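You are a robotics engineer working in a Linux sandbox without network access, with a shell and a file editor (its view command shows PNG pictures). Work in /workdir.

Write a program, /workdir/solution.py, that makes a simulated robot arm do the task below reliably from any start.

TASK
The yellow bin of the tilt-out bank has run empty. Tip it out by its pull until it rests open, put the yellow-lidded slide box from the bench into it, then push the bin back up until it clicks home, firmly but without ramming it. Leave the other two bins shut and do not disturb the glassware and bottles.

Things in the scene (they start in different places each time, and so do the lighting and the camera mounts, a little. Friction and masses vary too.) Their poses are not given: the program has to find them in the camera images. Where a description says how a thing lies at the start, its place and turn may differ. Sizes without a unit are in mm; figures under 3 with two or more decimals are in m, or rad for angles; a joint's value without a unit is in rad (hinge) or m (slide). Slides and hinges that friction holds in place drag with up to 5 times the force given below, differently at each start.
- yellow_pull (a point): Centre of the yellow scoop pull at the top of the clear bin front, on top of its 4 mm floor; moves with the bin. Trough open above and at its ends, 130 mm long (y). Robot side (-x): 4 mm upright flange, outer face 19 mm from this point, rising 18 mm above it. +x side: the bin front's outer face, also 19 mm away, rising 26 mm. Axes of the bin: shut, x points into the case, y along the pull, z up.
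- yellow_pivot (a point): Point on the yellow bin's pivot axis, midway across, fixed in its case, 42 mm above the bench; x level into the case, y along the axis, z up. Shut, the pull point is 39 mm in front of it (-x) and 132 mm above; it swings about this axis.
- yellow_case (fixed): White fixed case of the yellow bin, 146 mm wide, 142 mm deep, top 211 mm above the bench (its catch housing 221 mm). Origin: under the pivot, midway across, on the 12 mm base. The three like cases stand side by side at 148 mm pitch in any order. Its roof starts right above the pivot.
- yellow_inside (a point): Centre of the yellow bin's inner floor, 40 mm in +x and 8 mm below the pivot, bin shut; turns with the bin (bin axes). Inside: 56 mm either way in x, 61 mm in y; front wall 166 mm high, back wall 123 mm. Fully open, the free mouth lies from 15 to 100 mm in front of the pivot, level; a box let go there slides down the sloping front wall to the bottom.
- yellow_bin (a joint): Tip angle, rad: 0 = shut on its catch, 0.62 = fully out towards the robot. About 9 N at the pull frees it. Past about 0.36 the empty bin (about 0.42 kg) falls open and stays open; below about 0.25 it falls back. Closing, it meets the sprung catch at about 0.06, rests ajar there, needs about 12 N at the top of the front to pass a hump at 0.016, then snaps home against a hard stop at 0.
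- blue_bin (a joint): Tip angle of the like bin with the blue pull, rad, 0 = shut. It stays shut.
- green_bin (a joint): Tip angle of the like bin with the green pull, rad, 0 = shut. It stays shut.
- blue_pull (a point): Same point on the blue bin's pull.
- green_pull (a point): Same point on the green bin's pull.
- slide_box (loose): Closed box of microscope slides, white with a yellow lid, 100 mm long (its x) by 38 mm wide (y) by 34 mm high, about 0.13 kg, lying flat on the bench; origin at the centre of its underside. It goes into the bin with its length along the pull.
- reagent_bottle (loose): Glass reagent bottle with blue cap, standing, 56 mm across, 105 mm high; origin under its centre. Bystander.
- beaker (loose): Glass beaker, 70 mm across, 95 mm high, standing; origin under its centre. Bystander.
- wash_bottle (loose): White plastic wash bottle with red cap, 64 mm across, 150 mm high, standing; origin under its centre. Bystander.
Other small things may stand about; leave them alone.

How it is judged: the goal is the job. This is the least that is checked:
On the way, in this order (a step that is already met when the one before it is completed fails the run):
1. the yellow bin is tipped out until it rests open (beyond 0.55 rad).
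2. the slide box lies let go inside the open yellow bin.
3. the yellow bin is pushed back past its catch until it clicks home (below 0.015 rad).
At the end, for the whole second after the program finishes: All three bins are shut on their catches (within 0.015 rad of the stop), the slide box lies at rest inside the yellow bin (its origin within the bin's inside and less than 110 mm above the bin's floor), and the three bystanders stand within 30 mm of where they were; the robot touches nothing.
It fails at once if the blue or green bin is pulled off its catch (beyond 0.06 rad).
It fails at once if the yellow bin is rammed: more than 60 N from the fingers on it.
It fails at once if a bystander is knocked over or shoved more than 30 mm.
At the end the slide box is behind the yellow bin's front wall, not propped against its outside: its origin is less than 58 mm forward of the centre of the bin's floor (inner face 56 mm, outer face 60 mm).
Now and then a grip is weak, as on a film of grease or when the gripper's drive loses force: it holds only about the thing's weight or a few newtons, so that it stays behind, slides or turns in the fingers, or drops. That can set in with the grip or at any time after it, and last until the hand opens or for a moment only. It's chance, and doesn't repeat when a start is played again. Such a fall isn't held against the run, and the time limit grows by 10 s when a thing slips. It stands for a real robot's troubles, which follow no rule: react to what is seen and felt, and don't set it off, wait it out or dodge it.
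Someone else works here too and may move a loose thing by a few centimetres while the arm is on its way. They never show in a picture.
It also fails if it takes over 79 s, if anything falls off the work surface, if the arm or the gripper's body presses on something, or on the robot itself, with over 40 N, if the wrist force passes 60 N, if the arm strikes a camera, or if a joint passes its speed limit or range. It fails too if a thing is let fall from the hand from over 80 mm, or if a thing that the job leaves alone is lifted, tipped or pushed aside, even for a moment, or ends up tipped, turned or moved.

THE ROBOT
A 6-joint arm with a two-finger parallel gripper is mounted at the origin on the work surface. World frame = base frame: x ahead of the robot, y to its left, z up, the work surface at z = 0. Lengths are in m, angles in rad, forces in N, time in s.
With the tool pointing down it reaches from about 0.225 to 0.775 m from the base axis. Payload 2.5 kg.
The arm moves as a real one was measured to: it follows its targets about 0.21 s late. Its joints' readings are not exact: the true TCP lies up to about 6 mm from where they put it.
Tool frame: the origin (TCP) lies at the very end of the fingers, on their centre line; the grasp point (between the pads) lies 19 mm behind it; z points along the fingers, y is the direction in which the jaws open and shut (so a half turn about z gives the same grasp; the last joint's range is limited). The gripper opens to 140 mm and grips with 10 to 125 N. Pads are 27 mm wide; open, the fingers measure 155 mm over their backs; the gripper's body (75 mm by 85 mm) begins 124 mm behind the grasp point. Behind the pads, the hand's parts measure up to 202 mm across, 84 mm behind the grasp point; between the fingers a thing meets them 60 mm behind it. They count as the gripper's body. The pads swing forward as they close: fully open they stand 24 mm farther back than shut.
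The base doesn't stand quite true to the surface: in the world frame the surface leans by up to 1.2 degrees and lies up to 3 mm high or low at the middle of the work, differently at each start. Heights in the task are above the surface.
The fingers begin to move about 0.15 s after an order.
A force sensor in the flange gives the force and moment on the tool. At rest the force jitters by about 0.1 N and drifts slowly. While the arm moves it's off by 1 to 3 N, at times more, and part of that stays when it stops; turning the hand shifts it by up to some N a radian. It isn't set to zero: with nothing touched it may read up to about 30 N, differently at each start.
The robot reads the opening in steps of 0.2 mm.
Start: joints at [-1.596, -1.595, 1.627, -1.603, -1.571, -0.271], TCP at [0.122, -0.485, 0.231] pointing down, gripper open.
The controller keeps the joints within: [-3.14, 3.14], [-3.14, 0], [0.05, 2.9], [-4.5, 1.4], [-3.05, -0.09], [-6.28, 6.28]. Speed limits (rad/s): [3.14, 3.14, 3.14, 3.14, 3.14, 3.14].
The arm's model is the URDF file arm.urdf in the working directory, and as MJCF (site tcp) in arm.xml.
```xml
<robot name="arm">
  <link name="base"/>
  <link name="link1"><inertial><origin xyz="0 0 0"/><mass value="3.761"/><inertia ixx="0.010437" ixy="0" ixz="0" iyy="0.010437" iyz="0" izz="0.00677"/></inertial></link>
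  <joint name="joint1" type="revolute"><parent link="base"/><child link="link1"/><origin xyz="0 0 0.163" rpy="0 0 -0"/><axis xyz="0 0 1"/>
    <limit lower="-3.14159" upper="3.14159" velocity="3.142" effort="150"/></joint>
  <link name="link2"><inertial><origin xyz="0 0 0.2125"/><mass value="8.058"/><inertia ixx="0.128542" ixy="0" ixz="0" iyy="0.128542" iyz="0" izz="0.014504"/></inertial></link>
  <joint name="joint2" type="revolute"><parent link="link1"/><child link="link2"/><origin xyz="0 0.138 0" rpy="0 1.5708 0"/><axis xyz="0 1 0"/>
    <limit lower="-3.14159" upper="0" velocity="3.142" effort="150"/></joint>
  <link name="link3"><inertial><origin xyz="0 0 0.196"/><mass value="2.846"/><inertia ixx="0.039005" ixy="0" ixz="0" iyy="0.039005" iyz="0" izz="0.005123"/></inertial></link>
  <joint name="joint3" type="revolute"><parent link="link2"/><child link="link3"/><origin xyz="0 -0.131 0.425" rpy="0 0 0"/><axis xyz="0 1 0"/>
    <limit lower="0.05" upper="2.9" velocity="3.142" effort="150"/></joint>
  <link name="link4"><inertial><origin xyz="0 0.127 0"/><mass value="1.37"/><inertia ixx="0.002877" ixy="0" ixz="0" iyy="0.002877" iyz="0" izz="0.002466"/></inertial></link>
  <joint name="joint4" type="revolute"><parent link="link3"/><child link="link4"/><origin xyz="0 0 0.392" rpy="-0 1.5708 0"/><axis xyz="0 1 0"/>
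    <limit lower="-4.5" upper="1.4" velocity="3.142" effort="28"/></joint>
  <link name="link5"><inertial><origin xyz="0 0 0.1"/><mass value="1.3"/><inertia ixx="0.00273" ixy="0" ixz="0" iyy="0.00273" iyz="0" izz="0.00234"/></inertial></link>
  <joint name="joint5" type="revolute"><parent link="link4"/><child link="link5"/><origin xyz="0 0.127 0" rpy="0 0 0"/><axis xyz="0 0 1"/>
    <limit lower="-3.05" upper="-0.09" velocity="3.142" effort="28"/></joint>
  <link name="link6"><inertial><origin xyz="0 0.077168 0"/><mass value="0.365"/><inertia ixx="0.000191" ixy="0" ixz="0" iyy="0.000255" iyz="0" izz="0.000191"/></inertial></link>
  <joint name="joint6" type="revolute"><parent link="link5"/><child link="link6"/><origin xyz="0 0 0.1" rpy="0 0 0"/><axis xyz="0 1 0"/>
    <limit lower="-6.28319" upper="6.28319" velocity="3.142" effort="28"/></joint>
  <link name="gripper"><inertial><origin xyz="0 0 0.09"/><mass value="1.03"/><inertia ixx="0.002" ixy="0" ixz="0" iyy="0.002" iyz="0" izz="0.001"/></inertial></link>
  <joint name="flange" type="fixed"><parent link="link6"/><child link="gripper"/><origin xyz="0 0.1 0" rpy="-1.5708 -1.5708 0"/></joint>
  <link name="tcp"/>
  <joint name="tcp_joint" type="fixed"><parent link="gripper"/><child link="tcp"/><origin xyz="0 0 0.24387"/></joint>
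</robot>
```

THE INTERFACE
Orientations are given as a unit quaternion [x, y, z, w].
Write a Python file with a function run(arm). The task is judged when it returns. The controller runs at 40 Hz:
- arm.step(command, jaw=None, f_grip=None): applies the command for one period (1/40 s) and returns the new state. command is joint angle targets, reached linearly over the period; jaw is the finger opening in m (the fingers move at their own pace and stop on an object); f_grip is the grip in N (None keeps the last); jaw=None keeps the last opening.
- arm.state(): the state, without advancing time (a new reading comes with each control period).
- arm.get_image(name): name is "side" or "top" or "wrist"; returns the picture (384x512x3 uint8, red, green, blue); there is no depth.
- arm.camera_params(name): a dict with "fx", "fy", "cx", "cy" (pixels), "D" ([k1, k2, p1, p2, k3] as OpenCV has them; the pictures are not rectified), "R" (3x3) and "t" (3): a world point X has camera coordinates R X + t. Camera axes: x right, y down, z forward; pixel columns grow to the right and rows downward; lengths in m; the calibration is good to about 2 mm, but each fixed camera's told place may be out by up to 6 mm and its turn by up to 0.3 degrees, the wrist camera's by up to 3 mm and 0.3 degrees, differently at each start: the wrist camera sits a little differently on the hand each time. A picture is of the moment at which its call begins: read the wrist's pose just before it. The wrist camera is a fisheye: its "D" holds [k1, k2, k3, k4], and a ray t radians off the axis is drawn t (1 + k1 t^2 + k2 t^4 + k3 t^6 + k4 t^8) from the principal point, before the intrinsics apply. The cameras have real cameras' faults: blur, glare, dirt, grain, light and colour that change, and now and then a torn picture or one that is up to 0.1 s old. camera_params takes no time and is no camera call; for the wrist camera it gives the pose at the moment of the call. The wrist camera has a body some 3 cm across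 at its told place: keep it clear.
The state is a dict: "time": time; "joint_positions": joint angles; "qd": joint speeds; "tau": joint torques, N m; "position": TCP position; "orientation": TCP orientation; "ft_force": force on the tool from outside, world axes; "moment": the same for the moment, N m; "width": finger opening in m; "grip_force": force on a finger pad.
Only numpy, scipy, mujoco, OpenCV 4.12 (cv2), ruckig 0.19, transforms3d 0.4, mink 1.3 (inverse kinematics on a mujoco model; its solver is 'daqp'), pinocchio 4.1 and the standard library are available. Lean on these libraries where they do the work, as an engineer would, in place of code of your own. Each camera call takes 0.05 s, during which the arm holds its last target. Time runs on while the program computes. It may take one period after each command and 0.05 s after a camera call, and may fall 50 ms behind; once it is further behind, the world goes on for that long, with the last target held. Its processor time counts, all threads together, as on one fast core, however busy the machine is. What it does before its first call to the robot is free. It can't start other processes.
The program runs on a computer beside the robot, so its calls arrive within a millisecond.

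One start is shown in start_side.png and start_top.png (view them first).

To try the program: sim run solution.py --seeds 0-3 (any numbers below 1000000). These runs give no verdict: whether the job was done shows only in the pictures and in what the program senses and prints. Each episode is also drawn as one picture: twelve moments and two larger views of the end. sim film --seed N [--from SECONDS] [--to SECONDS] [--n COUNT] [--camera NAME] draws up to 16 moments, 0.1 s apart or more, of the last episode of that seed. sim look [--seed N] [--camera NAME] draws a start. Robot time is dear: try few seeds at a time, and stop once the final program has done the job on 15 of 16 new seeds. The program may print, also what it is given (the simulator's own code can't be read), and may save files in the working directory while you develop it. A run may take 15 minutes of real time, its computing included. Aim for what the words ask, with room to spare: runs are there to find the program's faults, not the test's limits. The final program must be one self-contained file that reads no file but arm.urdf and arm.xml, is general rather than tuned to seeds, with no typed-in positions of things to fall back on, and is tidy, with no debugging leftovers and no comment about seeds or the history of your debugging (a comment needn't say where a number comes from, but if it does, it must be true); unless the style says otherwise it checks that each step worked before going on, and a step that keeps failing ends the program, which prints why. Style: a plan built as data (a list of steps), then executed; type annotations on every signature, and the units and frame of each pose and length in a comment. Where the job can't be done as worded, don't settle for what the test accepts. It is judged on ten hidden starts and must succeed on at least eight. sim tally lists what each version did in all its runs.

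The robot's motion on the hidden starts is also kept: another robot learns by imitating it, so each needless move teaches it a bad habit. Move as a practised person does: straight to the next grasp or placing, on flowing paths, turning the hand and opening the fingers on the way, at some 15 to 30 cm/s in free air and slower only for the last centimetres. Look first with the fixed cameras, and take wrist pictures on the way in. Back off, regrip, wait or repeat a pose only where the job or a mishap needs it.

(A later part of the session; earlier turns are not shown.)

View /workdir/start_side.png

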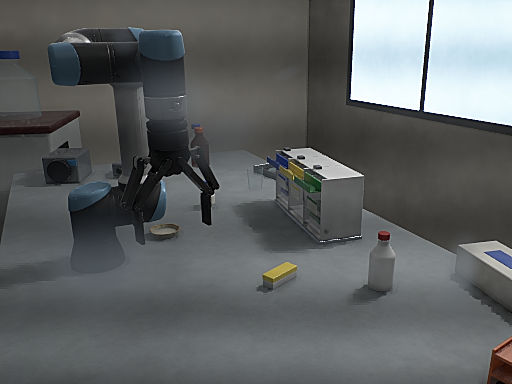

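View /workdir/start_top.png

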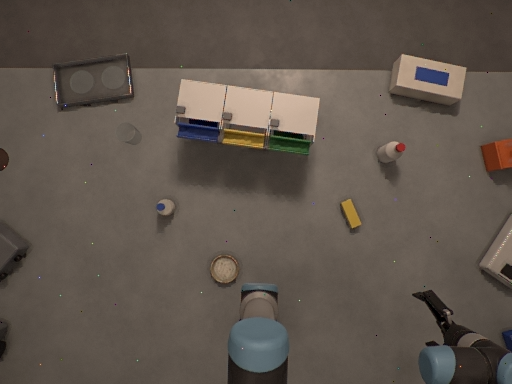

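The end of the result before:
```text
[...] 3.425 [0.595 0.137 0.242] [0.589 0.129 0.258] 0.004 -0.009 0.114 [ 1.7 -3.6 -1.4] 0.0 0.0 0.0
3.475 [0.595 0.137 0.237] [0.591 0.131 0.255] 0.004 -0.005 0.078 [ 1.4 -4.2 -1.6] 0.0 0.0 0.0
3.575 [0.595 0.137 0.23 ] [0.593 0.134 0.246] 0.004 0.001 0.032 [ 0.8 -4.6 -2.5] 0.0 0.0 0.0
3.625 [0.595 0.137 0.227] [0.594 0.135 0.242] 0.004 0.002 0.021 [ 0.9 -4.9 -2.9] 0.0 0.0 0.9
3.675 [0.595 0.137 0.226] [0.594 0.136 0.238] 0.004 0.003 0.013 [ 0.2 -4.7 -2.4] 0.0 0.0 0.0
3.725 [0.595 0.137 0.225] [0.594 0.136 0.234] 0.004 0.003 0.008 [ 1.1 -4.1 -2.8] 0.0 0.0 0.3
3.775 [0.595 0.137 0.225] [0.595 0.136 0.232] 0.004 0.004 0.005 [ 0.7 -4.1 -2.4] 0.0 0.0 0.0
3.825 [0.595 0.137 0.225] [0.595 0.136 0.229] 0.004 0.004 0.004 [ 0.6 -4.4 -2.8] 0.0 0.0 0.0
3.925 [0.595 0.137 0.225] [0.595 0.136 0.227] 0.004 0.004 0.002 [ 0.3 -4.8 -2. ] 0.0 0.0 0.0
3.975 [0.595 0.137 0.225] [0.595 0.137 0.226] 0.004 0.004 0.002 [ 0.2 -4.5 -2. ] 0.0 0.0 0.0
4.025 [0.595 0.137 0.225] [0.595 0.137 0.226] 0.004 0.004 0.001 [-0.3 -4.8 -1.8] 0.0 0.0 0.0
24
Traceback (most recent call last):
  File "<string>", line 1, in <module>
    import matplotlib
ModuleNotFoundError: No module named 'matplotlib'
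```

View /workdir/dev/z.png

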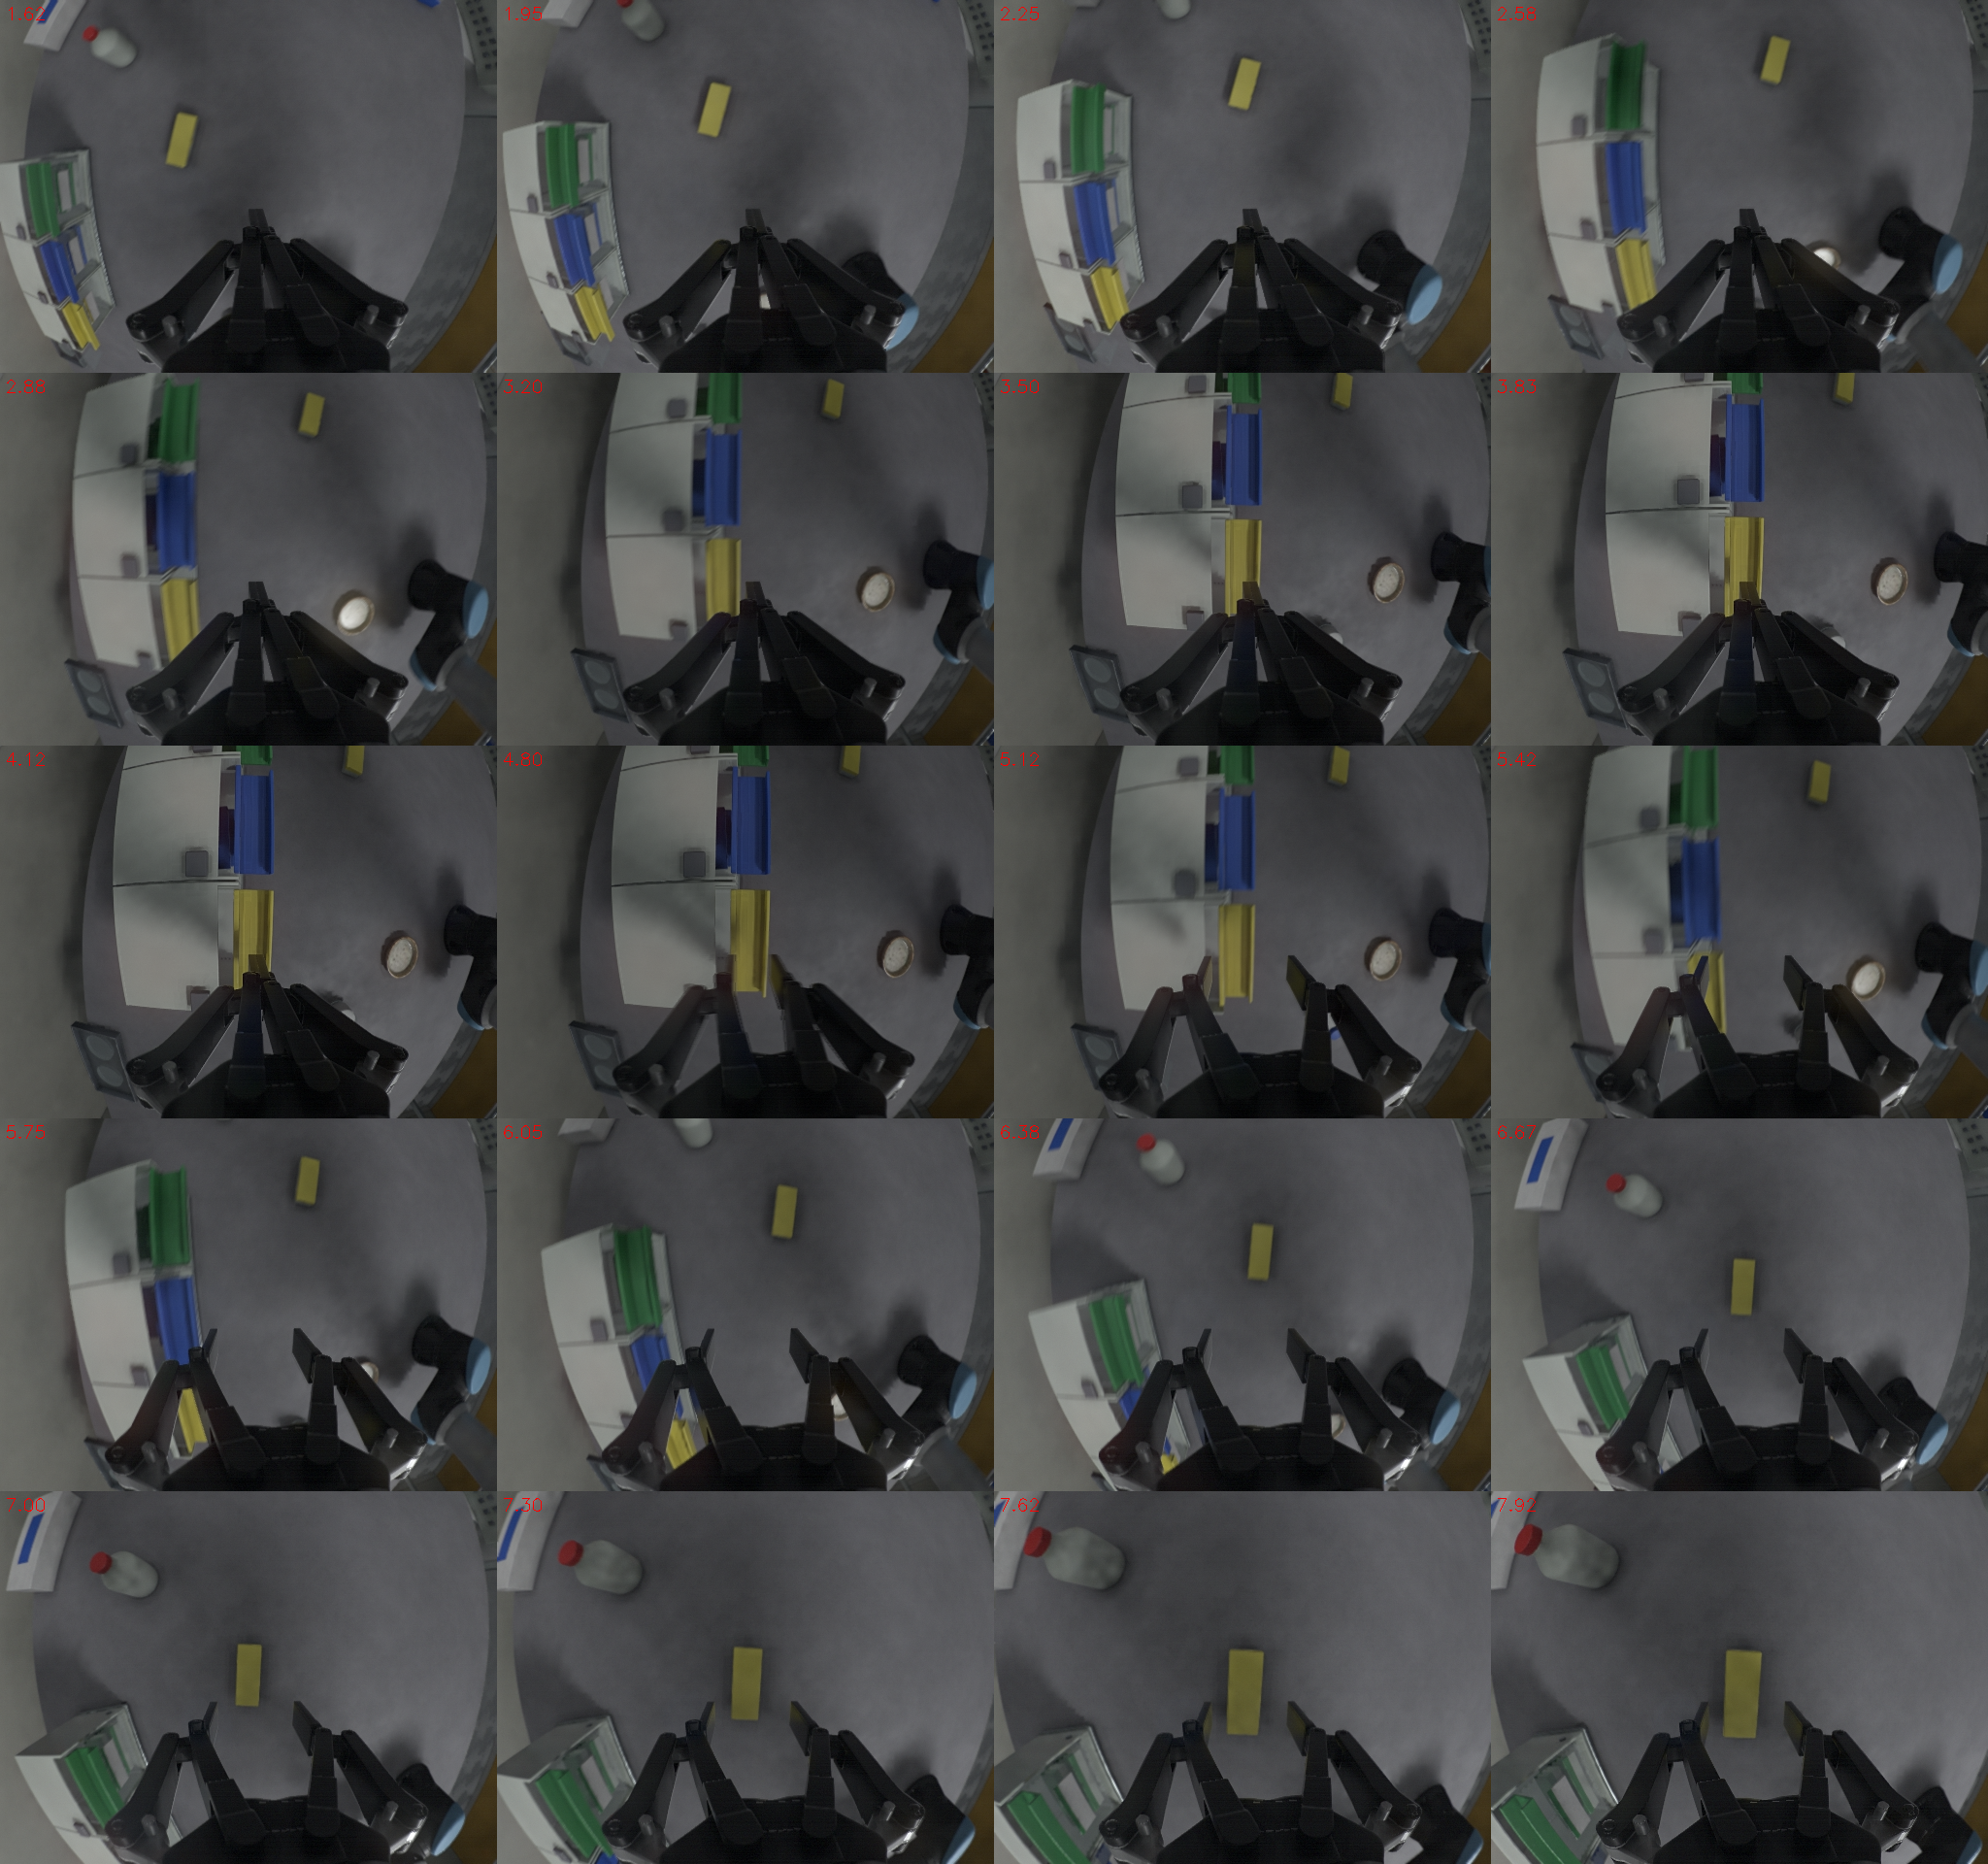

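```bash
cd /workdir; cat > dev/p1.py <<'E'
"""Refill the yellow bin of a tilt-out bank: tip it open, put the slide box in, click it shut.

Units are m, rad, s and N throughout. A pose is a 4x4 matrix. Frames:
  world  the robot's base: x ahead, y left, z up.
  bank   origin on the yellow bin's pivot, midway across: x into the case, y along the pivot, z up.
  bin    turns with the yellow bin; the same as the bank frame while the bin is shut.
  box    origin on the bench under the slide box's centre: x across it, y along it, z up.
  hand   origin at the TCP: x the way the jaws move, z from the fingertips back to the wrist,
         the wrist camera on the -y side. Pointing down, its z is the world's.
"""
import itertools
from typing import Any, Callable, NamedTuple, Optional, Sequence

import cv2
import mink
import mujoco
import numpy as np
from scipy.spatial.transform import Rotation

cv2.setNumThreads(1)

Array = np.ndarray
Span = tuple[float, float]


# ---------------------------------------------------------------- geometry

def pose(x: float = 0.0, y: float = 0.0, z: float = 0.0,
         rx: float = 0.0, ry: float = 0.0, rz: float = 0.0) -> Array:
    """Pose from a position (m) and a rotation vector (rad), both in the parent frame."""
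    result = np.eye(4)
    result[:3, :3] = cv2.Rodrigues(np.array([rx, ry, rz], float))[0]
    result[:3, 3] = x, y, z
    return result


def to_parent(frame: Array, points: Array) -> Array:
    """Points (m) given in a frame, expressed in its parent."""
    return points @ frame[:3, :3].T + frame[:3, 3]


def to_local(frame: Array, points: Array) -> Array:
    """Points (m) given in a frame's parent, expressed in the frame."""
    return (points - frame[:3, 3]) @ frame[:3, :3]


def heading(frame: Array) -> float:
    """Turn (rad) of a frame about its parent's z, its tilt left aside."""
    return float(np.arctan2(frame[1, 0] - frame[0, 1], frame[0, 0] + frame[1, 1]))


def distance(a: Array, b: Array) -> float:
    """Distance (m) between the origins of two poses given in the same frame."""
    return float(np.linalg.norm(a[:3, 3] - b[:3, 3]))


class Block(NamedTuple):
    """A cuboid: the one shape from which the scene and the hand are modelled."""
    frame: Array  # pose of its centre in the parent frame
    half: Array  # half sizes along its own axes, m
    colour: str = ""

    def corners(self) -> Array:
        """Its corners, m, parent frame."""
        return to_parent(self.frame, self.half * list(itertools.product((-1, 1), repeat=3)))

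    def gap(self, points: Array) -> Array:
        """Signed distance (m) to points in the parent frame."""
        beyond = np.abs(to_local(self.frame, points)) - self.half
        return np.linalg.norm(np.maximum(beyond, 0), axis=-1) + np.minimum(beyond.max(-1), 0)

    def entry(self, eye: Array, points: Array) -> Array:
        """Where rays from eye (0) through points (1; m, parent frame) enter it; inf for a miss."""
        start = to_local(self.frame, eye)
        rays = to_local(self.frame, points) - start + 1e-12
        low, high = (-self.half - start) / rays, (self.half - start) / rays
        near, far = np.minimum(low, high).max(1), np.maximum(low, high).min(1)
        return np.where((near < far) & (near > 0), near, np.inf)

    def edges(self, spacing: float, eye: Optional[Array] = None) -> tuple[Array, Array]:
        """Points (m) on its edges and their directions, parent frame; with an eye, its outline."""
        local_eye = None if eye is None else to_local(self.frame, eye)
        points, directions = [], []
        for axis, signs in itertools.product(range(3), itertools.product((-1, 1), repeat=2)):
            across = [(axis + 1) % 3, (axis + 2) % 3]
            if eye is not None and (local_eye[across] * signs > self.half[across]).sum() != 1:
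                continue
            count = int(2 * self.half[axis] / spacing + 0.5)
            edge = np.zeros((count, 3))
            edge[:, axis] = (2 * np.arange(count) + 1 - count) / max(count, 1)
            edge[:, across] = signs
            points.append(edge * self.half)
            directions.append(np.tile(self.frame[:3, axis], (count, 1)))
        return to_parent(self.frame, np.vstack(points)), np.vstack(directions)


def block(x: Span, y: Span, z: Span, colour: str = "") -> Block:
    """Block from its extents (m) along the parent frame's axes."""
    spans = np.array([x, y, z])
    return Block(pose(*spans.mean(1)), np.ptp(spans, axis=1) / 2, colour)


def placed(frame: Array, blocks: Sequence[Block]) -> list[Block]:
    """Blocks given in a frame, expressed in its parent."""
    return [part._replace(frame=frame @ part.frame) for part in blocks]


# ---------------------------------------------------------------- shapes of things

BIN_PITCH = 0.148  # m between neighbouring bins, along bank y
BIN_OPEN = 0.62  # rad, tip angle of the fully open bin
PIVOT_HEIGHT = 0.042  # m above the bench
BIN_BODY = block((-0.020, 0.100), (-0.065, 0.065), (-0.012, 0.158))  # m, bin frame
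LID = block((-0.019, 0.019), (-0.05, 0.05), (0.005, 0.017), "yellow")  # m, from the box's centre
TRAY = block((-0.019, 0.019), (-0.05, 0.05), (-0.017, 0.005), "white")  # m, from the box's centre
# The slide box lying upright, on either side and on its lid; m and rad, box frame.
BOX_SHAPES = [placed(pose(z=centre, ry=roll), [LID, TRAY]) for roll, centre in
              ((0, 0.017), (np.pi / 2, 0.019), (-np.pi / 2, 0.019), (np.pi, 0.017))]
BOTTLES = (("red", 0.032, 0.150), ("blue", 0.028, 0.105))  # cap colour, radius (m), height (m)


def pull_shape(colour: str) -> list[Block]:
    """Flange, floor and back plate of a scoop pull; m, in the frame of its bin."""
    length = (-0.065, 0.065)
    return [block((-0.058, -0.054), length, (0.128, 0.150), colour),
            block((-0.057, -0.017), length, (0.128, 0.132), colour),
            block((-0.020, -0.016), length, (0.128, 0.158), colour)]


def pad_setback(width: float) -> float:
    """How far (m, along hand z) the fingertips stand behind the TCP at an opening (m)."""
    link = 0.1  # m, length of the links that the fingers swing on
    return link - float(np.sqrt(link ** 2 - (width / 2 - 0.005) ** 2))


def hand_shape(width: float) -> list[Block]:
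    """Body, knuckles, wrist camera, pads and finger links at an opening (m); m, hand frame."""
    inner, tip = width / 2, pad_setback(width)
    parts = [block((-0.043, 0.043), (-0.038, 0.038), (0.143, 0.300)),
             block((-0.068, 0.068), (-0.019, 0.019), (0.125, 0.195)),
             block((-0.007, 0.037), (-0.100, -0.055), (0.202, 0.246))]
    for side in (-1, 1):
        parts += [block((side * inner, side * (inner + 0.008)), (-0.014, 0.014), (tip, tip + 0.07)),
                  block((side * (inner - 0.003), side * (inner + 0.034)), (-0.019, 0.019),
                        (tip + 0.07, 0.135))]
    return parts


class Bank(NamedTuple):
    """The three bins in their cases."""
    frame: Array  # pose of the bank frame in the world
    offsets: dict[str, float]  # each bin's place along bank y, m, by colour

    def pulls(self) -> list[Block]:
        """The three pulls, shut; m, bank frame."""
        return [part for colour, y in self.offsets.items()
                for part in placed(pose(y=y), pull_shape(colour))]

    def yellow_bin(self, tip: float) -> list[Block]:
        """The yellow bin with its pull at a tip angle (rad); m, world frame."""
        return placed(self.frame @ pose(ry=-tip), [BIN_BODY, *pull_shape("yellow")])

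    def solids(self, tip: float) -> list[Block]:
        """The whole bank with the yellow bin at a tip angle (rad); m, world frame."""
        ys = self.offsets.values()
        fixed = [block((-0.024, 0.122), (min(ys) - 0.075, max(ys) + 0.075), (-PIVOT_HEIGHT, 0.172))]
        fixed += [block((-0.058, -0.016), (y - 0.065, y + 0.065), (0.128, 0.152)) for y in ys if y]
        return placed(self.frame, fixed) + self.yellow_bin(tip)


class Box(NamedTuple):
    """The slide box."""
    frame: Array  # pose of the box frame in the world
    shape: list[Block]  # one of BOX_SHAPES


# ---------------------------------------------------------------- seeing

CELL = 0.005  # m, side of a cell in a level map of the world


class View:
    """A picture, split into maps of how strongly each colour shows, with its camera."""

    def __init__(self, image: Array, camera: dict[str, Any], screens: Sequence[Block] = ()) -> None:
        self.camera = camera
        self.screens = list(screens)  # parts of the robot that block the view, world frame
        self.eye = -camera["R"].T @ camera["t"]  # m, world frame
        sample = image[4::8, 4::8].reshape(-1, 3) + 1.0
        level = sample.mean(1, keepdims=True)
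        tint = np.median((sample / level)[level[:, 0] >= np.percentile(level, 30)], axis=0)
        red, green, blue = (channel.astype(np.float32) / float(gain)
                            for channel, gain in zip(cv2.split(image), tint))
        warm, sunny = self.unveiled(red - green), self.unveiled((red + green) / 2 - blue)
        self.brightness = np.maximum(np.maximum(red, green), blue) + 30
        self.colours = {"yellow": sunny - np.abs(warm - 0.15 * sunny),
                        "green": -warm - 0.5 * np.abs(sunny + 0.4 * warm),
                        "blue": -sunny - np.abs(warm - 0.2 * sunny),
                        "red": warm - 2 * np.abs(sunny - 0.5 * warm),
                        "white": blue}

    @staticmethod
    def unveiled(chroma: Array) -> Array:
        """A colour difference less its median nearby, which takes off the veil left by glare."""
        coarse = np.clip(chroma[2::4, 2::4] + 128.5, 0, 255).astype(np.uint8)
        veil = cv2.medianBlur(coarse, 35).astype(np.float32) - 128
        return chroma - cv2.resize(veil, chroma.shape[::-1])

    def project(self, points: Array) -> Array:
        """Pixels (column, row) of points (m, world frame)."""
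        cam = self.camera
        x, y, z = np.moveaxis(points @ cam["R"].T + cam["t"], -1, 0)
        if len(cam["D"]) == 4:
            radius = np.hypot(x, y) + 1e-12
            angle = np.minimum(np.arctan2(radius, z), 1.6)
            scale = angle * np.polyval([*cam["D"][::-1], 1], angle ** 2) / radius
            u, v = x * scale, y * scale
        else:
            k1, k2, p1, p2, k3 = cam["D"]
            x, y = x / z, y / z
            r2 = x * x + y * y
            scale = np.polyval([k3, k2, k1, 1], r2)
            u = x * scale + 2 * p1 * x * y + p2 * (r2 + 2 * x * x)
            v = y * scale + 2 * p2 * x * y + p1 * (r2 + 2 * y * y)
        return np.stack([u * cam["fx"] + cam["cx"], v * cam["fy"] + cam["cy"]], -1)

    def paint(self, canvas: Array, part: Block, value: float, rim: float = 0.0) -> None:
        """Fill the image of a block (world frame), grown by a rim (m)."""
        pixels = self.project(part._replace(half=part.half + rim).corners())
        cv2.fillConvexPoly(canvas, cv2.convexHull(np.rint(pixels).astype(np.int32)), value)

    def purity(self, colour: str, ignore: Sequence[Block] = ()) -> Array:
        """How surely each pixel has a colour, 0 to 1; 0 on ignored blocks (world frame)."""
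        result = np.clip(self.colours[colour] / self.brightness / 0.3, 0, 1)
        for part in ignore:
            self.paint(result, part, 0, rim=0.007)
        return result

    def level_map(self, values: Array, centre: Array, reach: float) -> Array:
        """Pixel values on the level plane within reach (m) of a point (m, world); rows along x."""
        steps = np.arange(-round(reach / CELL), round(reach / CELL) + 1) * CELL
        grid = np.stack(np.meshgrid(steps, steps, [0.0], indexing="ij"), -1)[:, :, 0] + centre
        return cv2.remap(values, self.project(grid).astype(np.float32), None, cv2.INTER_LINEAR)


def patch_contrast(level: Array, yaw: float, size: Span) -> Array:
    """How a rectangle (m) stands out from its rim, at each cell of a map turned by yaw (rad)."""
    middle = len(level) // 2
    turn = cv2.getRotationMatrix2D((middle, middle), -np.degrees(yaw), 1)
    turned = cv2.warpAffine(level, turn, level.shape)
    rows, columns = (int(side / CELL / 2) * 2 + 1 for side in size)
    rim_share = 1 - rows * columns / ((rows + 6) * (columns + 6))
    return (cv2.blur(turned, (columns, rows)) - cv2.blur(turned, (columns + 6, rows + 6))) / rim_share


def best_cell(scores: Array, yaw: float, centre: Array) -> tuple[float, Array]:
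    """Top score, and its world pose, in a map about centre (m, world) turned by yaw (rad)."""
    cell = np.unravel_index(scores.argmax(), scores.shape)
    offset = (np.array(cell) - len(scores) // 2) * CELL
    return float(scores[cell]), pose(*centre, rz=yaw) @ pose(*offset)


def outline_offsets(view: View, parts: Sequence[Block], screens: Sequence[Block],
                    search: int) -> tuple[Array, Array, Array]:
    """Compare the outline of coloured parts (world frame) with the picture.

    Returns its unhidden points (m, world), their outward normals in the picture, and how many
    pixels along these the colour really ends: nan if not within the search range.
    """
    steps = np.arange(-search - 1, search + 2)
    size = np.array(view.brightness.shape[::-1])
    results = [(np.zeros((0, 3)), np.zeros((0, 2)), np.zeros(0))]
    for colour in sorted({part.colour for part in parts}):
        rows = []
        for part in (part for part in parts if part.colour == colour):
            points, along = part.edges(0.006, view.eye)
            outward = np.cross(along, points - view.eye)
            outward *= np.sign(np.sum(outward * (points - part.frame[:3, 3]), 1, keepdims=True))
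            rows.append((points, along, outward / np.linalg.norm(outward, axis=1, keepdims=True)))
        points, along, outward = map(np.vstack, zip(*rows))
        beside = points + 0.0005 * outward
        pixels = view.project(points)
        free = np.all((pixels > search + 2) & (pixels < size - search - 3), axis=1)
        for other in parts:
            free &= np.isinf(other.entry(view.eye, beside))
        for screen in (*view.screens, *screens):
            free &= screen._replace(half=screen.half + 0.003).entry(view.eye, beside) > 1
        if not free.any():
            continue
        normals = (view.project(points + 0.001 * along) - pixels)[:, ::-1] * (1, -1)
        normals *= np.sign(np.sum(normals * (view.project(beside) - pixels), 1, keepdims=True))
        normals = (normals / np.linalg.norm(normals, axis=1, keepdims=True))[free]
        lines = (pixels[free, None] + steps[:, None] * normals[:, None]).astype(np.float32)
        profile = cv2.remap(view.colours[colour], lines, None, cv2.INTER_LINEAR)
        fall = profile[:, :-2] - profile[:, 2:]
        peak, strength = fall.argmax(1), fall.max(1)
        near_peak = np.abs(np.arange(2 * search + 1) - peak[:, None]) <= 3
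        weight = np.maximum(fall - 0.4 * strength[:, None], 0) * near_peak + 1e-9
        offsets = weight @ steps[1:-1] / weight.sum(1)
        offsets[strength < max(4.0, 0.25 * np.percentile(strength, 80))] = np.nan
        results.append((points[free], normals, offsets))
    return tuple(map(np.concatenate, zip(*results)))


def fit_outline(view: View, frame: Array, shape: Sequence[Block], spread: Sequence[float],
                screens: Sequence[Block] = ()) -> tuple[Array, float]:
    """Refine the world pose of a shape; also give the share of its outline that the picture confirms.

    spread is how far off the pose may be, along (m) and about (rad) its own axes.
    """
    spread = np.array(spread, float)
    free = np.flatnonzero(spread)
    # Unknowns, in units of their spread: the free axes, then how far colours bleed outward.
    unknowns, twist, bleed = np.zeros(len(free) + 1), np.zeros(6), 0.3
    fitted, support = frame, 0.0
    for search in (12, 6, 4):
        points, normals, offsets = outline_offsets(view, placed(fitted, shape), screens, search)
        seen = ~np.isnan(offsets)
        if seen.sum() < 12:
            return frame, 0.0
        local, pixels = to_local(fitted, points[seen]), view.project(points[seen])
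        nudged = [view.project(to_parent(fitted @ pose(*nudge), local))
                  for nudge in np.diag(spread / 100)[free]]
        slopes = np.column_stack([100 * np.sum((moved - pixels) * normals[seen], 1)
                                  for moved in nudged] + [np.full(len(local), bleed)])
        wanted = offsets[seen] + slopes[:, :-1] @ unknowns[:-1]
        for scale in np.geomspace(search, search / 6, 6):
            weighted = slopes.T / (1 + ((wanted - slopes @ unknowns) / scale) ** 2) ** 2
            unknowns = np.linalg.solve(weighted @ slopes + np.eye(len(unknowns)), weighted @ wanted)
        twist[free] = unknowns[:-1] * spread[free]
        fitted = frame @ pose(*twist)
        support = float(np.sum(np.abs(wanted - slopes @ unknowns) < 1.5) / len(seen))
    return fitted, support


def find_bank(view: View) -> Optional[Bank]:
    """Search the bench ahead of the robot for three shut pulls in a row."""
    centre = np.array([0.5, 0.0, PIVOT_HEIGHT + 0.144])  # m, world: mid reach, at the pulls' height
    maps = {colour: view.level_map(view.purity(colour), centre, 0.5)
            for colour in ("yellow", "green", "blue")}
    best_score, best = 0.4, None
    for yaw in np.arange(-0.6, 0.61, 0.05):
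        contrast = {colour: patch_contrast(level, yaw, (0.042, 0.13)) for colour, level in maps.items()}
        for order in itertools.permutations(maps):
            offsets = {colour: (order.index(colour) - order.index("yellow")) * BIN_PITCH
                       for colour in order}
            total = sum(np.roll(contrast[colour], -round(y / CELL), 1) for colour, y in offsets.items())
            score, pull = best_cell(total, yaw, centre)
            if score > best_score:
                best_score, best = score, Bank(pull @ pose(x=0.037, z=-0.144), offsets)
    if best is None:
        return None
    frame, support = fit_outline(view, best.frame, best.pulls(), (0.005, 0.005, 0, 0, 0, 0.03))
    return best._replace(frame=frame) if support > 0.5 else None


def find_bottles(view: View, bank: Bank) -> list[Block]:
    """Blocks (world frame) round the bottles, found by their caps."""
    bottles = []
    for colour, radius, height in BOTTLES:
        centre = np.array([0.5, 0.0, height])  # m, world: mid reach, at the cap's height
        level = view.level_map(view.purity(colour, bank.solids(0.0)), centre, 0.6)
        score, cap = best_cell(patch_contrast(level, 0.0, (0.03, 0.03)), 0.0, centre)
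        if score > 0.2:
            bottles += placed(cap, [block((-radius, radius), (-radius, radius), (-height, 0.0))])
    return bottles


def lid_overlap(view: View, box: Box, yellow: Array, screens: Sequence[Block]) -> float:
    """Overlap, 0 to 1, of the yellow that this box would show with the yellow pixels near it."""
    lid, tray = placed(box.frame, box.shape)
    canvas = np.zeros(yellow.shape, np.uint8)  # 0: not judged, 1: should not be yellow, 2: should
    view.paint(canvas, tray, 1, rim=0.03)
    view.paint(canvas, lid, 2)
    if to_local(lid.frame, view.eye)[2] < -lid.half[2]:
        view.paint(canvas, tray, 1)
    for screen in (*view.screens, *screens):
        view.paint(canvas, screen, 0)
    judged = canvas > 0
    expected, seen = canvas[judged] == 2, yellow[judged] > 0.6 * yellow[judged].max(initial=0.2)
    return float(np.sum(expected & seen) / max(np.sum(expected | seen), 1))


def find_box(view: View, expected: Box, reach: float, screens: Sequence[Block],
             tumbled: bool = False) -> Optional[Box]:
    """Search within reach (m) of the expected box; if it tumbled, it may lie on any long face."""
    yellow = view.purity("yellow", screens)
    centre = expected.frame[:3, 3] + (0, 0, 0.03)
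    level = view.level_map(yellow, centre, reach + 0.07)
    upright = expected.shape is BOX_SHAPES[0] and not tumbled
    size = (0.038 if upright else 0.02, 0.095)
    yaws = heading(expected.frame) + np.linspace(-np.pi / 2, np.pi / 2, 24, endpoint=False)
    _, patch = max((best_cell(patch_contrast(level, yaw, size), yaw, centre) for yaw in yaws),
                   key=lambda found: found[0])
    starts = [patch @ pose(x=x, z=-0.03) for x in ((0,) if upright else (-0.015, 0.015))]
    # Only a close view can tell the box's height from its size.
    height_spread = 0.006 if np.linalg.norm(view.eye - centre) < 0.6 else 0.0
    best_score, best = 0.35, None
    for shape, start in itertools.product(BOX_SHAPES if tumbled else [expected.shape],
                                          starts + [expected.frame]):
        frame, support = fit_outline(view, start, shape, (0.01, 0.01, height_spread, 0, 0, 0.1), screens)
        score = support and support * lid_overlap(view, Box(frame, shape), yellow, screens)
        if score > best_score:
            best_score, best = score, Box(frame, shape)
    return best
E
cd dev; cat > t1.py <<'E'
from p1 import *
import pickle,time,core0
np.set_printoptions(precision=4,suppress=True,linewidth=200)
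D=[pickle.load(open(f'cap/s{i}.pkl','rb')) for i in range(12)]
L=[(i,d['top'][k],d['top_p']) for i,d in enumerate(D) for k in range(3)]+[(s,cv2.imread(f'looks/t{s}.png')[...,::-1].copy(),D[1]['top_p']) for s in range(100,180)]
for s,im,p in L:
    t=time.time();v=View(im,p);b=find_bank(v)
    if b is None: print(s,'no bank');continue
    x=find_box(v,Box(pose(.4),BOX_SHAPES[0]),.5,b.yellow_bin(0));bt=find_bottles(v,b);t=time.time()-t
    v0=core0.View(im,p);b0=core0.find_bank(v0);x0=core0.find_box(v0,b0[1],b0[2])
    e=np.linalg.norm((b.frame@pose(-.037))[:2,3]-b0[1]); ex=1 if x is None else np.linalg.norm(x.frame[:2,3]-x0[1])
    if e>.007 or ex>.007 or len(bt)<2 or not(.5<bt[0].frame[0,3]<.75 and -.56<bt[0].frame[1,3]<-.3) or not(.25<bt[1].frame[0,3]<.55): print(s,e,ex,[k.frame[:2,3] for k in bt])
print(t)
H=np.array([[0,-1,0],[-1,0,0],[0,0,-1.]])
for k in range(3):
    log,pics,_,_=pickle.load(open(f'fly{k}.pkl','rb'))
    v=View(*pics[0][1:3]);b=find_bank(v);x=find_box(v,Box(pose(.4),BOX_SHAPES[0]),.5,b.yellow_bin(0));print('seed',k,b.frame[:3,3],heading(b.frame),x.frame[:3,3],heading(x.frame),b.offsets)
    for n,im,p,s in pics:
        if n!='wrist':continue
        h=pose(*s['position']);h[:3,:3]=Rotation.from_quat(s['orientation']).as_matrix()@H
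        t=time.time();hs=hand_shape(s['width']);del hs[2];v=View(im,p,placed(h,hs))
        if distance(h,b.frame)<.33:
            f,su=fit_outline(v,b.frame,b.pulls(),(.01,.01,.008,0.01,0,.03));print(f"  bank {s['time']:.2f}",f[:3,3],round(heading(f),3),round(f[2,1],3),round(su,2),'t',round(time.time()-t,3))
        if distance(h,x.frame)<.3 and s['time']>4:
            t=time.time();y=find_box(v,x,.05,b.yellow_bin(0));print(f"  box {s['time']:.2f}",y and (y.frame[:3,3],round(heading(y.frame),3)),s['position'][2].round(3),'t',round(time.time()-t,3))
E
python t1.py
```

```text
0 0.0030125734768624607 0.006629548820591198 [array([ 0.7 , -0.48]), array([ 0.915, -0.565])]
0 0.003141490733127371 0.006655359482755868 [array([ 0.7 , -0.48]), array([ 0.915, -0.565])]
0 0.003007223251534431 0.006725303478173716 [array([ 0.7 , -0.48]), array([ 0.915, -0.565])]
1 0.0031926856763992138 0.002470217289781452 [array([ 0.64 , -0.455]), array([ 0.91, -0.55])]
1 0.003178978207060222 0.0024497469246461613 [array([ 0.64 , -0.455]), array([ 0.91, -0.55])]
1 0.0031908970044850007 0.0024599302002758896 [array([ 0.64 , -0.455]), array([ 0.91, -0.55])]
2 0.006090051638040256 0.007988697708175077 [array([ 0.695, -0.495]), array([ 0.92 , -0.565])]
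2 0.0058446743444255005 0.007931006114393537 [array([ 0.695, -0.495]), array([ 0.92 , -0.565])]
2 0.005886825891293183 0.006994404159584024 [array([ 0.695, -0.495]), array([ 0.92 , -0.565])]
3 0.005256812092893529 0.0014348903006464692 [array([ 0.655, -0.495]), array([ 0.92 , -0.575])]
3 0.005257704811846054 0.0013904543378825216 [array([ 0.655, -0.495]), array([ 0.92 , -0.575])]
3 0.005261084090219602 0.0014030243523407474 [array([ 0.655, -0.495]), array([ 0.92 , -0.575])]
4 0.0015443552089286657 0.003515860842010828 [array([ 0.715, -0.485]), array([ 0.91, -0.57])]
4 0.001593986237542204 0.003971504476724949 [array([ 0.715, -0.485]), array([ 0.91, -0.57])]
4 0.0015854313217488092 0.003822473148049974 [array([ 0.715, -0.485]), array([ 0.91, -0.57])]
5 0.0010362783190044674 0.006393331737266543 [array([ 0.685, -0.425]), array([ 0.905, -0.565])]
5 0.001025556419391612 0.006334692684130182 [array([ 0.685, -0.425]), array([ 0.905, -0.565])]
5 0.001038638974870864 0.006382976916275598 [array([ 0.685, -0.425]), array([ 0.905, -0.565])]
6 0.0005037467548826615 0.007410522286336071 [array([ 0.71 , -0.495]), array([ 0.925, -0.57 ])]
6 0.00037755059512793157 0.007129071022088647 [array([ 0.71 , -0.495]), array([ 0.925, -0.57 ])]
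6 0.0008947006432698713 0.007000436594793032 [array([ 0.71 , -0.495]), array([ 0.925, -0.57 ])]
7 0.0012744710162204125 0.006714724256176559 [array([ 0.66 , -0.425]), array([ 0.915, -0.57 ])]
7 0.0012912476558770312 0.0067845719015329825 [array([ 0.66 , -0.425]), array([ 0.915, -0.57 ])]
7 0.0012556396402891355 0.006756435389662327 [array([ 0.66 , -0.425]), array([ 0.915, -0.57 ])]
8 0.001466626100930751 0.006406455352748329 [array([ 0.635, -0.47 ]), array([ 0.915, -0.57 ])]
8 0.001356982572257613 0.006488471832029392 [array([ 0.635, -0.47 ]), array([ 0.915, -0.57 ])]
8 0.0013019912947768598 0.006402452764822263 [array([ 0.635, -0.47 ]), array([ 0.915, -0.57 ])]
9 0.002450752495876084 0.0034831207963734387 [array([ 0.685, -0.42 ]), array([ 0.92 , -0.565])]
9 0.002429919503007969 0.004174326470257867 [array([ 0.685, -0.42 ]), array([ 0.92 , -0.565])]
9 0.002514106631508037 0.0038863251095558626 [array([ 0.685, -0.42 ]), array([ 0.925, -0.565])]
10 0.004670966245071078 0.0058726189973036785 [array([ 0.665, -0.48 ]), array([ 0.91 , -0.565])]
10 0.00457481850838836 0.005755726979696356 [array([ 0.665, -0.48 ]), array([ 0.91 , -0.565])]
10 0.004785334191546606 0.005594718844501592 [array([ 0.665, -0.48 ]), array([ 0.91 , -0.565])]
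11 0.004435606265726997 0.0009314604274108265 [array([ 0.645, -0.525]), array([ 0.915, -0.57 ])]
11 0.0013303815183647203 0.00586444816334152 [array([ 0.645, -0.525]), array([ 0.915, -0.57 ])]
11 0.0008876205450111373 0.0005810101321896138 [array([ 0.645, -0.525]), array([ 0.915, -0.57 ])]
100 8.662103087029502e-05 0.0066018338829976365 [array([ 0.65, -0.47]), array([ 0.92 , -0.545])]
102 0.0028205124926015445 0.003382493625300119 [array([ 0.65 , -0.435]), array([ 0.91 , -0.535])]
103 0.002735053431994227 0.004217655196173842 [array([ 0.62 , -0.515]), array([ 0.95 , -0.565])]
105 0.004017411537750258 0.004890447759631182 [array([ 0.595, -0.455]), array([ 0.91, -0.6 ])]
106 0.002101179165399212 0.010507054521121491 [array([ 0.68, -0.39]), array([0.96 , 0.465])]
107 0.0023882563589898024 0.004278745468142794 [array([ 0.6 , -0.42]), array([ 0.925, -0.55 ])]
108 0.003474221250996096 0.003853324856652012 [array([ 0.67 , -0.495]), array([ 0.88, -0.6 ])]
109 0.0029518745889343164 0.007312558868256389 [array([ 0.655, -0.47 ]), array([ 0.905, -0.565])]
110 0.004284353223507386 0.005855477661886809 [array([ 0.665, -0.46 ]), array([ 0.905, -0.595])]
111 0.0037906962620593765 0.0051532643198770565 [array([ 0.61, -0.46]), array([ 0.905, -0.55 ])]
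112 0.000774425290381493 0.004521339770522796 [array([ 0.645, -0.465]), array([ 0.925, -0.58 ])]
113 0.0010806094648183077 0.007147291387103665 [array([ 0.685, -0.505]), array([ 0.9  , -0.585])]
114 0.0005147277505176607 0.00567449129836672 [array([ 0.565, -0.505]), array([ 0.925, -0.6  ])]
115 0.0011435071358917943 0.004470814470809687 [array([ 0.715, -0.475]), array([ 0.95, -0.58])]
116 0.003041112541804798 0.004995749640679934 [array([ 0.67 , -0.455]), array([ 0.945, -0.57 ])]
117 0.002993096114106612 0.009399158431400371 [array([ 0.665, -0.52 ]), array([ 0.9 , -0.58])]
118 0.004427980256692314 0.005822945332138592 [array([ 0.73 , -0.545]), array([ 0.95, -0.59])]
119 0.0011125196724029813 0.005983012331012034 [array([ 0.67, -0.48]), array([ 0.93, -0.6 ])]
120 0.002127866318242473 0.003218450364091776 [array([ 0.62 , -0.385]), array([ 0.91, -0.55])]
121 0.003087405014211642 0.00324687430052979 [array([ 0.575, -0.485]), array([ 0.9  , -0.555])]
122 0.0012012396109735207 0.0004375830863374939 [array([ 0.685, -0.525]), array([ 0.93, -0.56])]
123 0.0016669399775902575 0.004678347166613025 [array([ 0.65, -0.45]), array([ 0.905, -0.555])]
124 0.0007606199649424494 0.008008325360517538 [array([ 0.625, -0.435]), array([ 0.925, -0.6  ])]
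125 0.0009578090242007257 0.0015933929901353373 [array([ 0.63, -0.4 ]), array([ 0.945, -0.575])]
126 0.0016156591960298826 0.001171970415902057 [array([ 0.695, -0.445]), array([ 0.93 , -0.565])]
127 0.004899627446668239 0.0026808847007109243 [array([ 0.605, -0.48 ]), array([ 0.89, -0.56])]
128 0.0028123242659547245 0.0019226702645795085 [array([ 0.6  , -0.485]), array([ 0.93, -0.56])]
129 0.002749634943396883 0.003959663868665981 [array([ 0.7, -0.5]), array([ 0.915, -0.585])]
130 0.0006208478244370698 0.006588689557781184 [array([ 0.555, -0.46 ]), array([ 0.88 , -0.555])]
131 0.002865146452478279 0.002272001377407153 [array([ 0.675, -0.455]), array([ 0.93, -0.6 ])]
132 0.003403648897735082 0.0015213394934169846 [array([ 0.65, -0.48]), array([ 0.905, -0.565])]
133 0.0015288198552793086 0.00465213149181214 [array([ 0.705, -0.4  ]), array([ 0.895, -0.585])]
134 0.0007916382738772474 0.006143921698931323 [array([ 0.66, -0.45]), array([ 0.915, -0.555])]
135 0.0006313812216846452 0.007203456913637257 [array([ 0.65 , -0.465]), array([ 0.9  , -0.555])]
137 0.0017674388136362954 0.00572336030839582 [array([ 0.625, -0.46 ]), array([ 0.93, -0.57])]
139 0.0034763662703603086 0.006407406476328315 [array([ 0.59 , -0.415]), array([ 0.89 , -0.575])]
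140 0.0015936127376534749 0.005323027041042607 [array([ 0.7  , -0.445]), array([ 0.915, -0.56 ])]
141 0.0027504936457019916 0.009960279825970243 [array([ 0.695, -0.495]), array([ 0.91, -0.6 ])]
142 0.0028118837776924155 0.002386522002677903 [array([ 0.745, -0.435]), array([ 0.94 , -0.585])]
143 0.005078753658880257 0.00842911027431072 [array([ 0.67 , -0.495]), array([ 0.935, -0.6  ])]
144 0.0017614044730133581 0.003566017587295516 [array([ 0.68 , -0.425]), array([ 0.905, -0.55 ])]
145 0.0024491281775126912 0.005053254416473972 [array([ 0.645, -0.5  ]), array([ 0.9  , -0.575])]
146 0.003584811061098711 0.003465278220797395 [array([ 0.6 , -0.41]), array([ 0.895, -0.55 ])]
147 0.0029547203342860143 0.004259081100102026 [array([ 0.65 , -0.415]), array([ 0.905, -0.575])]
149 0.00527582386928351 0.0017147179734481746 [array([ 0.905, -0.6  ])]
150 0.00569141638606679 0.0009808731500985741 [array([ 0.605, -0.475]), array([ 0.91, -0.59])]
151 0.005204089620827087 0.0011326874998905602 [array([ 0.585, -0.505]), array([ 0.885, -0.58 ])]
152 0.0041627308000682095 0.0033775328601985586 [array([ 0.655, -0.45 ]), array([ 0.935, -0.575])]
153 0.0056753964361720005 0.0026098190265228384 [array([ 0.62 , -0.445]), array([ 0.895, -0.565])]
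154 0.002661759999488014 0.0026295445481790717 [array([ 0.64, -0.48]), array([ 0.89, -0.56])]
156 0.005803768830608814 0.0025619143174404444 [array([ 0.64, -0.48]), array([ 0.91, -0.57])]
157 0.004944915438289547 0.0024313678175140628 [array([ 0.66, -0.44]), array([ 0.895, -0.55 ])]
158 0.0009442175157319708 0.0027696572862197988 [array([ 0.59 , -0.465]), array([ 0.905, -0.57 ])]
159 0.0004703945632163303 0.004639828297524687 [array([ 0.66, -0.47]), array([ 0.9 , -0.58])]
160 0.004540341688776468 0.007281469564243099 [array([ 0.695, -0.425]), array([0.39, 0.31])]
161 0.005110031135491131 0.0026984641537913193 [array([ 0.67, -0.51]), array([ 0.9  , -0.565])]
162 0.004251972765437849 0.0027272799724964067 [array([ 0.615, -0.5  ]), array([ 0.9, -0.6])]
164 0.002421674101308502 0.005690029302009692 [array([ 0.66, -0.5 ]), array([ 0.925, -0.6  ])]
165 0.001637268505409811 0.0016299447992593104 [array([ 0.675, -0.49 ]), array([ 0.905, -0.575])]
167 0.0019308359178956739 0.005511846857271068 [array([ 0.625, -0.445]), array([ 0.895, -0.575])]
168 0.003954071342141566 0.003875455462076357 [array([ 0.67, -0.45]), array([ 0.88 , -0.565])]
169 0.004219807495231024 0.00048703764682670895 [array([ 0.6 , -0.45]), array([ 0.9  , -0.575])]
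170 0.0004999890562355733 0.005822424647809434 [array([ 0.6 , -0.49]), array([ 0.895, -0.595])]
171 0.002769948496779409 0.0019695907353808394 [array([ 0.655, -0.455]), array([ 0.94 , -0.555])]
172 0.0032819509388044275 0.001697458990129022 [array([ 0.57, -0.49]), array([ 0.92 , -0.595])]
173 0.004750856312708157 0.005188680294979222 [array([ 0.665, -0.445]), array([ 0.885, -0.55 ])]
174 0.004100490737793801 0.0005970469058210948 [array([ 0.6  , -0.465]), array([ 0.915, -0.585])]
175 0.0007161426223447905 0.004719924995090805 [array([ 0.705, -0.47 ]), array([ 0.945, -0.565])]
177 0.005250270937340264 0.004015965165645821 [array([ 0.65, -0.46]), array([ 0.89, -0.6 ])]
178 0.002681840261943335 0.003327007215972907 [array([ 0.67, -0.43]), array([ 0.905, -0.555])]
179 0.0033493537134282724 0.009291251334572384 [array([ 0.55 , -0.395]), array([ 0.885, -0.57 ])]
0.06497502326965332
seed 0 [ 0.5865 -0.1365  0.042 ] -0.21885657797969965 [0.3839 0.2954 0.    ] -1.5444013421753156 {'yellow': 0.0, 'green': 0.148, 'blue': 0.296}
  bank 1.95 [ 0.5865 -0.1365  0.042 ] -0.219 0.0 0.0 t 0.009
  bank 2.25 [ 0.5819 -0.136   0.0501] -0.233 -0.001 0.81 t 0.013
  bank 2.58 [ 0.5819 -0.1346  0.049 ] -0.227 -0.001 0.95 t 0.013
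  bank 2.88 [ 0.5816 -0.1344  0.0484] -0.222 -0.001 0.98 t 0.013
  bank 3.20 [ 0.5816 -0.1344  0.0485] -0.222 -0.001 0.98 t 0.013
  bank 3.50 [ 0.5817 -0.1344  0.0485] -0.222 -0.001 0.98 t 0.013
  bank 4.03 [ 0.5815 -0.1343  0.0478] -0.222 -0.001 0.95 t 0.013
  bank 4.35 [ 0.5813 -0.134   0.0471] -0.226 -0.002 1.0 t 0.013
  bank 4.67 [ 0.5811 -0.1341  0.051 ] -0.234 0.001 0.85 t 0.014
  bank 5.00 [ 0.581  -0.1352  0.0512] -0.231 0.001 1.0 t 0.013
  box 5.62 (array([0.3829, 0.2953, 0.0001]), -1.572) 0.243 t 0.013
  box 5.92 (array([0.3845, 0.2913, 0.0001]), -1.568) 0.226 t 0.013
  box 6.25 (array([0.3842, 0.2903, 0.0008]), -1.561) 0.171 t 0.013
  box 6.55 (array([0.384 , 0.2904, 0.0028]), -1.561) 0.112 t 0.013
  box 6.88 (array([0.3835, 0.2905, 0.0027]), -1.561) 0.067 t 0.013
  box 7.17 (array([0.3834, 0.2906, 0.0028]), -1.561) 0.06 t 0.013
seed 1 [0.6296 0.141  0.042 ] 0.1994636531895014 [ 0.4426 -0.2894  0.    ] -0.03180790792624637 {'green': -0.296, 'blue': -0.148, 'yellow': 0.0}
  bank 2.58 [0.6355 0.1347 0.0475] 0.202 0.008 0.91 t 0.015
  bank 2.88 [0.6344 0.1356 0.0477] 0.203 0.009 0.91 t 0.015
  bank 3.20 [0.6343 0.1357 0.0495] 0.196 0.001 0.87 t 0.014
  bank 3.50 [0.6352 0.1357 0.048 ] 0.19 0.003 0.92 t 0.014
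  bank 3.83 [0.6353 0.1355 0.0479] 0.189 0.004 0.9 t 0.014
  bank 4.12 [0.6354 0.1356 0.0484] 0.188 0.005 0.92 t 0.014
  bank 4.80 [0.6352 0.1354 0.0481] 0.189 0.003 0.91 t 0.014
  bank 5.12 [0.6353 0.1348 0.0505] 0.186 0.005 0.93 t 0.014
  bank 5.42 [0.6354 0.1342 0.0558] 0.184 -0.001 0.89 t 0.014
  bank 5.75 [0.6384 0.1345 0.0485] 0.184 0.004 0.95 t 0.014
  box 6.38 (array([ 0.4479, -0.2977,  0.    ]), -0.048) 0.244 t 0.013
  box 6.67 (array([ 0.4498, -0.2969,  0.001 ]), -0.046) 0.231 t 0.013
  box 7.00 (array([ 0.45  , -0.2958, -0.0024]), -0.04) 0.179 t 0.013
  box 7.30 (array([ 0.45  , -0.2957, -0.002 ]), -0.042) 0.12 t 0.013
  box 7.62 (array([ 0.45  , -0.2962,  0.0009]), -0.043) 0.069 t 0.013
  box 7.92 (array([ 0.45  , -0.2963,  0.0006]), -0.042) 0.061 t 0.013
seed 2 [ 0.6149 -0.0695  0.042 ] -0.1852382956091997 [0.3662 0.4176 0.    ] -0.2667590009995707 {'yellow': 0.0, 'blue': 0.148, 'green': 0.296}
  bank 2.25 [ 0.605  -0.0665  0.0407] -0.184 -0.0 0.85 t 0.013
  bank 2.58 [ 0.6064 -0.0696  0.0499] -0.2 -0.0 0.64 t 0.013
  bank 2.88 [ 0.6068 -0.0669  0.0465] -0.194 -0.001 1.0 t 0.013
  bank 3.20 [ 0.6068 -0.0669  0.047 ] -0.19 -0.001 1.0 t 0.013
  bank 3.50 [ 0.6068 -0.0669  0.0472] -0.19 -0.001 1.0 t 0.013
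  bank 3.83 [ 0.6068 -0.067   0.0472] -0.19 -0.001 1.0 t 0.013
  bank 4.30 [ 0.6067 -0.067   0.0462] -0.189 -0.001 1.0 t 0.013
  bank 4.62 [ 0.6034 -0.06    0.0503] -0.196 -0.002 1.0 t 0.013
  bank 4.92 [ 0.605  -0.0674  0.0475] -0.198 -0.001 0.85 t 0.013
  bank 5.25 [ 0.6059 -0.0695  0.0409] -0.208 -0.004 0.98 t 0.014
  box 5.88 None 0.246 t 0.004
  box 6.17 (array([ 0.3592,  0.4216, -0.0066]), -0.264) 0.242 t 0.013
  box 6.50 (array([ 0.3602,  0.4173, -0.003 ]), -0.28) 0.217 t 0.013
  box 6.80 (array([ 0.3777,  0.4071, -0.0012]), -0.278) 0.162 t 0.013
  box 7.12 (array([0.3778, 0.4073, 0.0016]), -0.279) 0.098 t 0.013
  box 7.42 (array([0.3781, 0.4079, 0.0016]), -0.279) 0.064 t 0.013
  box 7.75 (array([0.3783, 0.4085, 0.0014]), -0.279) 0.06 t 0.013
```

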